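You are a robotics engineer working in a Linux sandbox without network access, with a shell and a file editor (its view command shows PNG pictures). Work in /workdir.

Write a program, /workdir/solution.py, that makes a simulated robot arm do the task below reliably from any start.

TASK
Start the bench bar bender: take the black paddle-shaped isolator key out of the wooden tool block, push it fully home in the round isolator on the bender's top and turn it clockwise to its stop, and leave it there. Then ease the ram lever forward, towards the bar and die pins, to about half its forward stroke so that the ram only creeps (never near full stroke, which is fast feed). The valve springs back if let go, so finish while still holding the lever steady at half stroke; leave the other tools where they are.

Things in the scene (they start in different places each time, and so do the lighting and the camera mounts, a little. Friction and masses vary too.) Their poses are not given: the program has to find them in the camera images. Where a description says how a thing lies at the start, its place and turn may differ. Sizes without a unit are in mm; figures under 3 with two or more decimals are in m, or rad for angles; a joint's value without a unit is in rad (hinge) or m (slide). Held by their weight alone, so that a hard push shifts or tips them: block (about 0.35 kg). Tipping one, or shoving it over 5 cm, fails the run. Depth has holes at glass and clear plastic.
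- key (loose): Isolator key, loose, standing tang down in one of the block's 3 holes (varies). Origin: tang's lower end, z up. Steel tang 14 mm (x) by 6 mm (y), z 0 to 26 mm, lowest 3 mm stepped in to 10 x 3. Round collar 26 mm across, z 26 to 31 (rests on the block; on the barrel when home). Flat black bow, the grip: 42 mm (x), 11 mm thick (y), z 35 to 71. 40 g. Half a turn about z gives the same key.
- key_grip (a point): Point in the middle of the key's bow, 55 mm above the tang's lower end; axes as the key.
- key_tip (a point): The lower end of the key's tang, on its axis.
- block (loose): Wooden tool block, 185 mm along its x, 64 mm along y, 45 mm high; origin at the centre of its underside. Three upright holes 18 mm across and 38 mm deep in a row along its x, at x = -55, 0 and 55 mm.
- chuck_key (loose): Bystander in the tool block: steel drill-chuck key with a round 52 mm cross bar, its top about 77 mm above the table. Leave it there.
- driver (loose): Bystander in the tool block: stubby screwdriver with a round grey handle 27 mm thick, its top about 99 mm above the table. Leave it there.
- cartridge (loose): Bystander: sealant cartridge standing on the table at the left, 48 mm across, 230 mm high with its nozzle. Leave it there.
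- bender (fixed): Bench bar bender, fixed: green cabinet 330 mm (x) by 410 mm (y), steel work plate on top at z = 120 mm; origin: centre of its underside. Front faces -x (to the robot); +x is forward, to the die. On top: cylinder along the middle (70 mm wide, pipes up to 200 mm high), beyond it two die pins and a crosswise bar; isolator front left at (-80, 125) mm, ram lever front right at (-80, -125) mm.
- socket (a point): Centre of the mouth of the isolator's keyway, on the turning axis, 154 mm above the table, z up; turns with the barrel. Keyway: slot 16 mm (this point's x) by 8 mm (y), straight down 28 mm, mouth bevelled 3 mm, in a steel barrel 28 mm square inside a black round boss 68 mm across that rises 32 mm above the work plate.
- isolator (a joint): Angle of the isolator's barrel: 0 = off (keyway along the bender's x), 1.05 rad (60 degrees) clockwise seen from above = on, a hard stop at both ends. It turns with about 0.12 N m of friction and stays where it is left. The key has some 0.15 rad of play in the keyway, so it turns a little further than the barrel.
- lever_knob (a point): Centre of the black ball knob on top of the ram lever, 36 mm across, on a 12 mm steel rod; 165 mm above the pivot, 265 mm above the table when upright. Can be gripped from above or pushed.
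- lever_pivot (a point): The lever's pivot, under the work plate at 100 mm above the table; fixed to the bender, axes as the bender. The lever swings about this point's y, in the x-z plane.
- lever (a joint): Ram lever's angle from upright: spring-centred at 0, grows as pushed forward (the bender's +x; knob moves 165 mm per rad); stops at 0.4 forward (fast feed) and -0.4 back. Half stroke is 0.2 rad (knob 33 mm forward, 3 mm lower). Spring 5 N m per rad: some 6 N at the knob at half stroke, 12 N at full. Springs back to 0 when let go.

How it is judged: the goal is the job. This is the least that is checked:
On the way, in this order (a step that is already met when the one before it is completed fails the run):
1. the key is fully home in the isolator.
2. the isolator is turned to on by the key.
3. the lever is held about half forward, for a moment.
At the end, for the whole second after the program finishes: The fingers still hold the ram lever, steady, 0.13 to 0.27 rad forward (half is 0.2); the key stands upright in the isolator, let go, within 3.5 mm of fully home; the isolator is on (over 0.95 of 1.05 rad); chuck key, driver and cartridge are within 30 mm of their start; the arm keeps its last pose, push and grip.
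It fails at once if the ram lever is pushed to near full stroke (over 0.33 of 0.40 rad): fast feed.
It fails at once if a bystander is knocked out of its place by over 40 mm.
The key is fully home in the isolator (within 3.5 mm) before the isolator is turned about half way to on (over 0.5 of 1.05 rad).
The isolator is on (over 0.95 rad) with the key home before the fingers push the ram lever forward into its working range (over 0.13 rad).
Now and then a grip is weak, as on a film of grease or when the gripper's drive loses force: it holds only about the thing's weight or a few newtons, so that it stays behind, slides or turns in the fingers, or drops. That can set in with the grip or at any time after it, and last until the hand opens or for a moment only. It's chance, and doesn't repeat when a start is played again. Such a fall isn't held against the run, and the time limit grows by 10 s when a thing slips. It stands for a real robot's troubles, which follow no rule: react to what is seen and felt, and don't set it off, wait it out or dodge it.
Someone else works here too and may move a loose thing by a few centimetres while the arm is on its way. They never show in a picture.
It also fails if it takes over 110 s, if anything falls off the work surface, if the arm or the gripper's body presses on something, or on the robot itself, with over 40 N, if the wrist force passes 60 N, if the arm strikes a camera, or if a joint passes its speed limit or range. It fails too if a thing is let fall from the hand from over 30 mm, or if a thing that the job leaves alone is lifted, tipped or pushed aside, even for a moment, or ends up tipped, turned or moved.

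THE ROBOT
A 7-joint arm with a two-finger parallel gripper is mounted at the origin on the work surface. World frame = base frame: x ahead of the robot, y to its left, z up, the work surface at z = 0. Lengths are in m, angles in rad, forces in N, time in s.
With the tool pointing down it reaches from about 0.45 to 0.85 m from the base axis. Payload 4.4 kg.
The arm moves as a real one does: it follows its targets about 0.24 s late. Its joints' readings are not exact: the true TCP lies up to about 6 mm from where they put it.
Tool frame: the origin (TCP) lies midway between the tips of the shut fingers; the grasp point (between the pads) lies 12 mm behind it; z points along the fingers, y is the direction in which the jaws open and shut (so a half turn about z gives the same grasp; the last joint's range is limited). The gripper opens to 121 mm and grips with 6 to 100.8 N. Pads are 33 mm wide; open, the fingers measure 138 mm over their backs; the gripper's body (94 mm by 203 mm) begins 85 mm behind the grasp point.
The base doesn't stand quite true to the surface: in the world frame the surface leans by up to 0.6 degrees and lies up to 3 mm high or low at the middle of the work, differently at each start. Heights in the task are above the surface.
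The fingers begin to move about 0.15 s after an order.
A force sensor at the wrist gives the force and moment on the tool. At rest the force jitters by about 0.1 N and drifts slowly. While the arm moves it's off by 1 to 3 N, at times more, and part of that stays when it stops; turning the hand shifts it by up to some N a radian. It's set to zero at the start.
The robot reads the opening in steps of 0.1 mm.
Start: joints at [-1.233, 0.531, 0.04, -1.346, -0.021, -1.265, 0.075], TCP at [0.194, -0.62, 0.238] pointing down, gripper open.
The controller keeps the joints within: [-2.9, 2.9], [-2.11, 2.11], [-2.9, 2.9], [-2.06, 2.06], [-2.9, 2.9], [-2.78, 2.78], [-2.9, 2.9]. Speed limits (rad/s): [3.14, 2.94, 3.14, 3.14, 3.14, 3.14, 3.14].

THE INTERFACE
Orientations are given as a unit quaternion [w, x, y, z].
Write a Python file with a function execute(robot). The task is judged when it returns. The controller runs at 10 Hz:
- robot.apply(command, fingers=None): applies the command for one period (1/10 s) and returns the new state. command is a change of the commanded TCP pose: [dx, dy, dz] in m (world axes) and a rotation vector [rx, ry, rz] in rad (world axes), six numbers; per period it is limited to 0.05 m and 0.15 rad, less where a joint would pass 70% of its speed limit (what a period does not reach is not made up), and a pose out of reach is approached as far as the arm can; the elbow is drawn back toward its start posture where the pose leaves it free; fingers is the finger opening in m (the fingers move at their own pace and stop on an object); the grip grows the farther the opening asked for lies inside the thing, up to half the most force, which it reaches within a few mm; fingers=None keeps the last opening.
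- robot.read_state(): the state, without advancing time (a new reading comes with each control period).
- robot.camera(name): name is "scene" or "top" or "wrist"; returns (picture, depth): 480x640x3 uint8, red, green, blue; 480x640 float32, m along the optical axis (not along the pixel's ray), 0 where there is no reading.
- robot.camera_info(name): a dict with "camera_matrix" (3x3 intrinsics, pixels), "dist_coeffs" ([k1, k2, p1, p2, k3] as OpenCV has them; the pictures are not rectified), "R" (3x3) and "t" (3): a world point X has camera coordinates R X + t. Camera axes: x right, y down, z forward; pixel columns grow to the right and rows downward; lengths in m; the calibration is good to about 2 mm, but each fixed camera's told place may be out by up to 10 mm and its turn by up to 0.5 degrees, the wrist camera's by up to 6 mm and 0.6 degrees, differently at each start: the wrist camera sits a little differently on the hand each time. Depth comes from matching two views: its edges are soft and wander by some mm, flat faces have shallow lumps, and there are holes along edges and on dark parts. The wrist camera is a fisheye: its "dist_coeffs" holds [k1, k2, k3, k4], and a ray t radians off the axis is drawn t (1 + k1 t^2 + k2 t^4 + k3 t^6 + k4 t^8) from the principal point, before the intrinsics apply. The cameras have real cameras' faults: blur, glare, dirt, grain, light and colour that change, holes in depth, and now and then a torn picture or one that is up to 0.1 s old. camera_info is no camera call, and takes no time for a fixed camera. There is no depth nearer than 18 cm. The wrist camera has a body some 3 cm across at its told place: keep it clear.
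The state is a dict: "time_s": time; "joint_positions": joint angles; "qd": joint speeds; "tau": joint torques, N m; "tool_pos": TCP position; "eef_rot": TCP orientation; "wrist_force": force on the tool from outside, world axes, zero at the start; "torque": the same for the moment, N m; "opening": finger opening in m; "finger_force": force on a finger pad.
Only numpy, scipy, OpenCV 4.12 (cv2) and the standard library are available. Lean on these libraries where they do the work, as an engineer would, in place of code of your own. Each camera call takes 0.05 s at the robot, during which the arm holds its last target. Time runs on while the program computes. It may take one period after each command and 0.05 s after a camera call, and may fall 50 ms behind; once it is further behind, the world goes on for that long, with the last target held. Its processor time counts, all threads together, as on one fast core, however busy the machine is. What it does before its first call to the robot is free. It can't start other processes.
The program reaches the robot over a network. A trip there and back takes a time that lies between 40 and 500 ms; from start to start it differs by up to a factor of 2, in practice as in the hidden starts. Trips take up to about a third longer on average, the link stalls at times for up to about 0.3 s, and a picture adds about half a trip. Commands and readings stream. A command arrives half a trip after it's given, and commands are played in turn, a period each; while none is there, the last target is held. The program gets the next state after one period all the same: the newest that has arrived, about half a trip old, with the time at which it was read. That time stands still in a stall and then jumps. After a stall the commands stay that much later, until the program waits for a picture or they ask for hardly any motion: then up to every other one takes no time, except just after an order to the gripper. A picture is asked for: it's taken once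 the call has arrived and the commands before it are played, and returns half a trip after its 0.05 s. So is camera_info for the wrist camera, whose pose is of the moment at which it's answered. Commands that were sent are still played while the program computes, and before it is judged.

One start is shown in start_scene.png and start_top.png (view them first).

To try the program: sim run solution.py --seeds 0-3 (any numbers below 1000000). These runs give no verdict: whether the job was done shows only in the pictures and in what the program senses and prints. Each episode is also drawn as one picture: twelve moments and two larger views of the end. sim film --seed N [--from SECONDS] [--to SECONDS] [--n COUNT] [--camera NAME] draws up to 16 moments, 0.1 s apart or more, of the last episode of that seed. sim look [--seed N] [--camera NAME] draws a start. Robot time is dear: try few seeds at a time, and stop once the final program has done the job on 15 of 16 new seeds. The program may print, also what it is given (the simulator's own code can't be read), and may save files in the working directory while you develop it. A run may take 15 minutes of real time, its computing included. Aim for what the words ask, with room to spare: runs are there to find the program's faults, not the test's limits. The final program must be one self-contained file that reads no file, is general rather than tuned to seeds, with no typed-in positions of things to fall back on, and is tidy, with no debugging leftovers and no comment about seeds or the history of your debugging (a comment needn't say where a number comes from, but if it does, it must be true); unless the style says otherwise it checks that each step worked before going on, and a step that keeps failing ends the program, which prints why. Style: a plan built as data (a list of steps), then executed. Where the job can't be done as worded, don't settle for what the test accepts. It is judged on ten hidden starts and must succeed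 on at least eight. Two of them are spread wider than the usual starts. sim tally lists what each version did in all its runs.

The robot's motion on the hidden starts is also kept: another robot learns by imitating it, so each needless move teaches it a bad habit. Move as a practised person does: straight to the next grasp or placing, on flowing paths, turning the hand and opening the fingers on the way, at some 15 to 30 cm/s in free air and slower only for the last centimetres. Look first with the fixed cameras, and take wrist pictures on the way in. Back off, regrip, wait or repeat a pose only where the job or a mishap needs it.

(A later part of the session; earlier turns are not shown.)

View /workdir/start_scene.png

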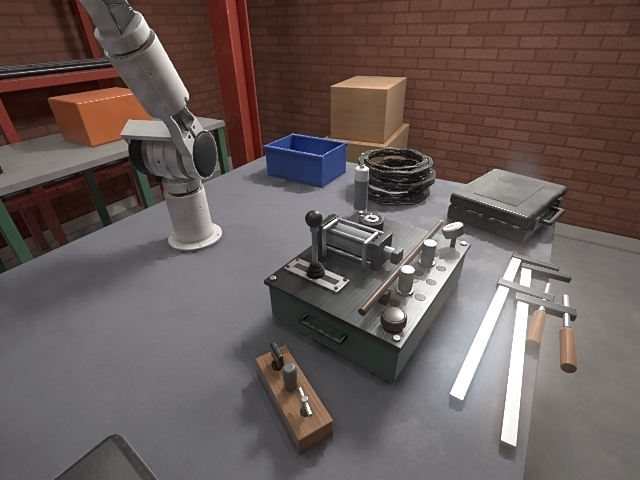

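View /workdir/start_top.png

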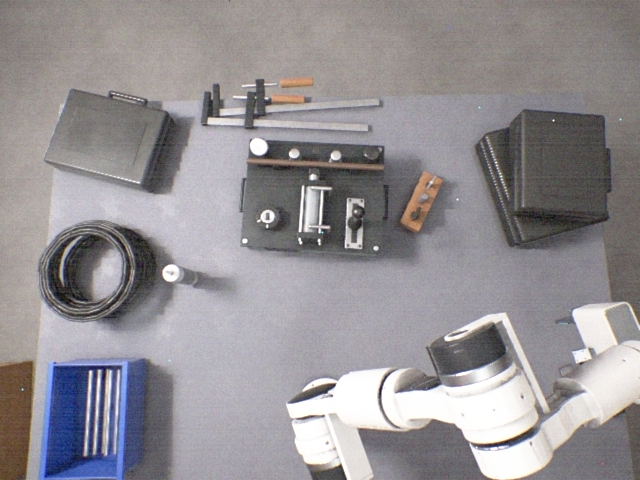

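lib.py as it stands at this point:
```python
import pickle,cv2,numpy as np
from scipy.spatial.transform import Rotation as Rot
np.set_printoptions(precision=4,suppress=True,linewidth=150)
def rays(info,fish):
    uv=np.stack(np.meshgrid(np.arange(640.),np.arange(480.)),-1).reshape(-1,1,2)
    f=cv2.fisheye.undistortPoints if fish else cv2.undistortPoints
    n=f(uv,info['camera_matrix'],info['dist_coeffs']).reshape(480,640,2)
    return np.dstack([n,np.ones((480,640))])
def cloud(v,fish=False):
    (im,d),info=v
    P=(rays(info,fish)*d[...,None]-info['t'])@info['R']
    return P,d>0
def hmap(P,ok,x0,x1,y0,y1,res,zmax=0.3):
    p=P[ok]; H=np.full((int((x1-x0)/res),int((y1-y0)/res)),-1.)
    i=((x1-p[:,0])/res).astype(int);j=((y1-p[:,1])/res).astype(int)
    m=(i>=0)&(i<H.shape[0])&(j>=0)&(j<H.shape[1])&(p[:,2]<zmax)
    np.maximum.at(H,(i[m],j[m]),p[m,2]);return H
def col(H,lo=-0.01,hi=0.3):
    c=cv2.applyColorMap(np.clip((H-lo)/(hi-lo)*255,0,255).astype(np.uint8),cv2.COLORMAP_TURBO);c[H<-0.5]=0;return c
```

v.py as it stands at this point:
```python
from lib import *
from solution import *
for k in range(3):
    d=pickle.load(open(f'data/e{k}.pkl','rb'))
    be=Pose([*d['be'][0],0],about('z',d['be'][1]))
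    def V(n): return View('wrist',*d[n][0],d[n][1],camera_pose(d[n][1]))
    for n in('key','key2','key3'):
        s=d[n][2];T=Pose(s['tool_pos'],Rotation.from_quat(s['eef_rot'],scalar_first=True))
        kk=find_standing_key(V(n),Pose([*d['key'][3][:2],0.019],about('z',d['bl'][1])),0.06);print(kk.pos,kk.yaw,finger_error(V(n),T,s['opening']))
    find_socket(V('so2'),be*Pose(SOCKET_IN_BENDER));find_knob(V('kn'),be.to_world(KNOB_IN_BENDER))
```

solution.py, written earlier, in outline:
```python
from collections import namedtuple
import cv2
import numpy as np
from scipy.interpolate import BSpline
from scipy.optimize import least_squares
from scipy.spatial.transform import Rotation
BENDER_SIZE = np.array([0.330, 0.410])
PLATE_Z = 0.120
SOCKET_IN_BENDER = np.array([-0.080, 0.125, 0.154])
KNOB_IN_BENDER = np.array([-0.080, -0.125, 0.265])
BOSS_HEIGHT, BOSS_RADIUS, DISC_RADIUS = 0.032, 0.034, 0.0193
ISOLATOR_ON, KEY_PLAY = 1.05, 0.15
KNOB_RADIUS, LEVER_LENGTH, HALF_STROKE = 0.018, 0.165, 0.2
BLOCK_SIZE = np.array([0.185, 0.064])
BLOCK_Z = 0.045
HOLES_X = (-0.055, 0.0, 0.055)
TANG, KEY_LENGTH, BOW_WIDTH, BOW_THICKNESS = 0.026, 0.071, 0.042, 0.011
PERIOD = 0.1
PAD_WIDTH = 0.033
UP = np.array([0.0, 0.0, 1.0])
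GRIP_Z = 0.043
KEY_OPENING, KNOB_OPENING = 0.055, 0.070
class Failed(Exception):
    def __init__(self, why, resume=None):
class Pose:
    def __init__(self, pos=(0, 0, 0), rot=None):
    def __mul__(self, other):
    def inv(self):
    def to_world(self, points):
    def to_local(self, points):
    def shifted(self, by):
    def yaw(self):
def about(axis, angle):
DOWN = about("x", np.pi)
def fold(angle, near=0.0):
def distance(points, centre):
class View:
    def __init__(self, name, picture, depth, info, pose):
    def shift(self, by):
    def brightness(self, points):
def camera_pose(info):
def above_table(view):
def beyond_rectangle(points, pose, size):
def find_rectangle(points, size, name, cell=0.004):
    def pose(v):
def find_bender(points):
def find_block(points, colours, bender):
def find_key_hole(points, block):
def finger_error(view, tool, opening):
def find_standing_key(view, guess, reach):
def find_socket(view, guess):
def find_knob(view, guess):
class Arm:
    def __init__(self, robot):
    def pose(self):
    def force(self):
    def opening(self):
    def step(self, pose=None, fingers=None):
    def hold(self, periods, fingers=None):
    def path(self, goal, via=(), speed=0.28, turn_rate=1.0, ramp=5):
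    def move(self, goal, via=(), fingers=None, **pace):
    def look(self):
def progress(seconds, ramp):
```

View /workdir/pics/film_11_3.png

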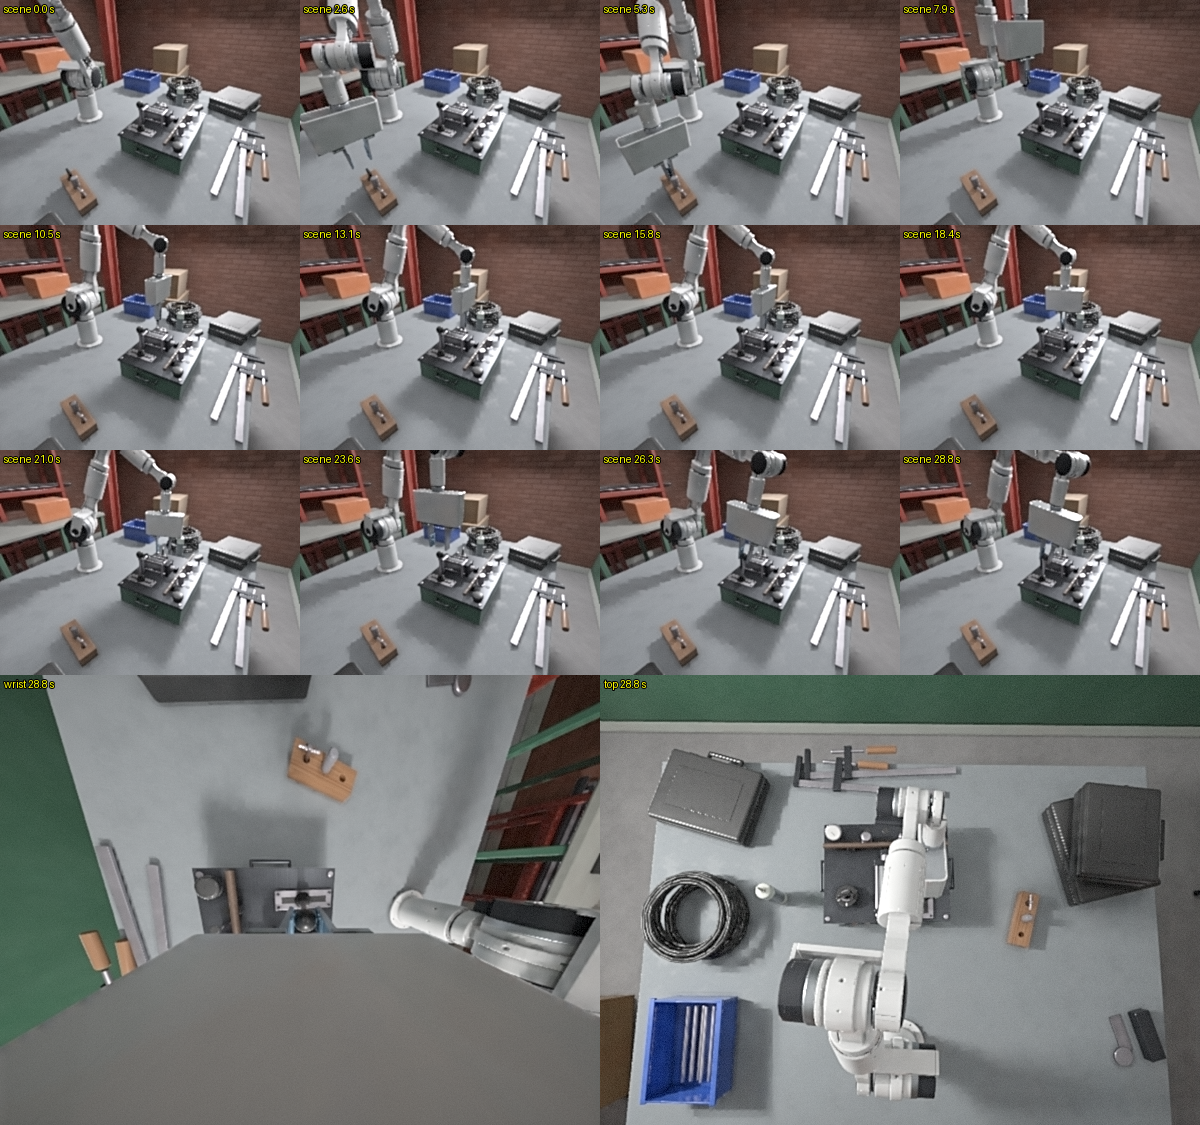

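```bash
cd /workdir; cat > ld.py <<'E'
from lib import *
from solution import *
def pose_of(s): return Pose(s['tool_pos'],Rotation.from_quat(s['eef_rot'],scalar_first=True))
def load(tag):
    d=pickle.load(open(f'data/r_{tag}.pkl','rb'))
    info,s=d['info']['wrist'];mount=pose_of(s).inv()*camera_pose(info);out=[];first=True
    for n,o,s,k in d['pics']:
        if n!='wrist':continue
        T=pose_of(s)
        if first: mount=mount.shifted(-finger_error(View(n,*o,info,T*mount),T,s['opening']));first=False
        v=View(n,*o,info,T*mount);v.depth=o[1];out.append((v,T,s))
    return d,out
E
cat > v.py <<'E'
from ld import *
rows=[]
for tag in('110a5','8afc0'):
    d,W=load(tag);row=[]
    for v,T,s in W[1:3]:
        im=cv2.resize(v.picture[200:320,280:400,::-1],None,fx=3.5,fy=3.5,interpolation=cv2.INTER_CUBIC)
        dd=cv2.resize(col(np.where(v.depth>0,v.depth,-1),0.18,0.26)[200:320,280:400],None,fx=3.5,fy=3.5,interpolation=cv2.INTER_NEAREST)
        side=np.zeros_like(im);p=T.to_local(v.points)
        for a in p[(np.abs(p[:,1])<0.004)&(np.abs(p[:,0])<0.04)]: cv2.circle(side,(int(210+a[0]*5000),int(210+a[2]*5000)),1,(255,255,255),-1)
        cv2.rectangle(side,(105,70),(315,250),(0,0,255))
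        rows.append(np.hstack([im,dd,side]))
cv2.imwrite('a.png',np.vstack(rows))
E
python3 v.py
```

View /workdir/a.png

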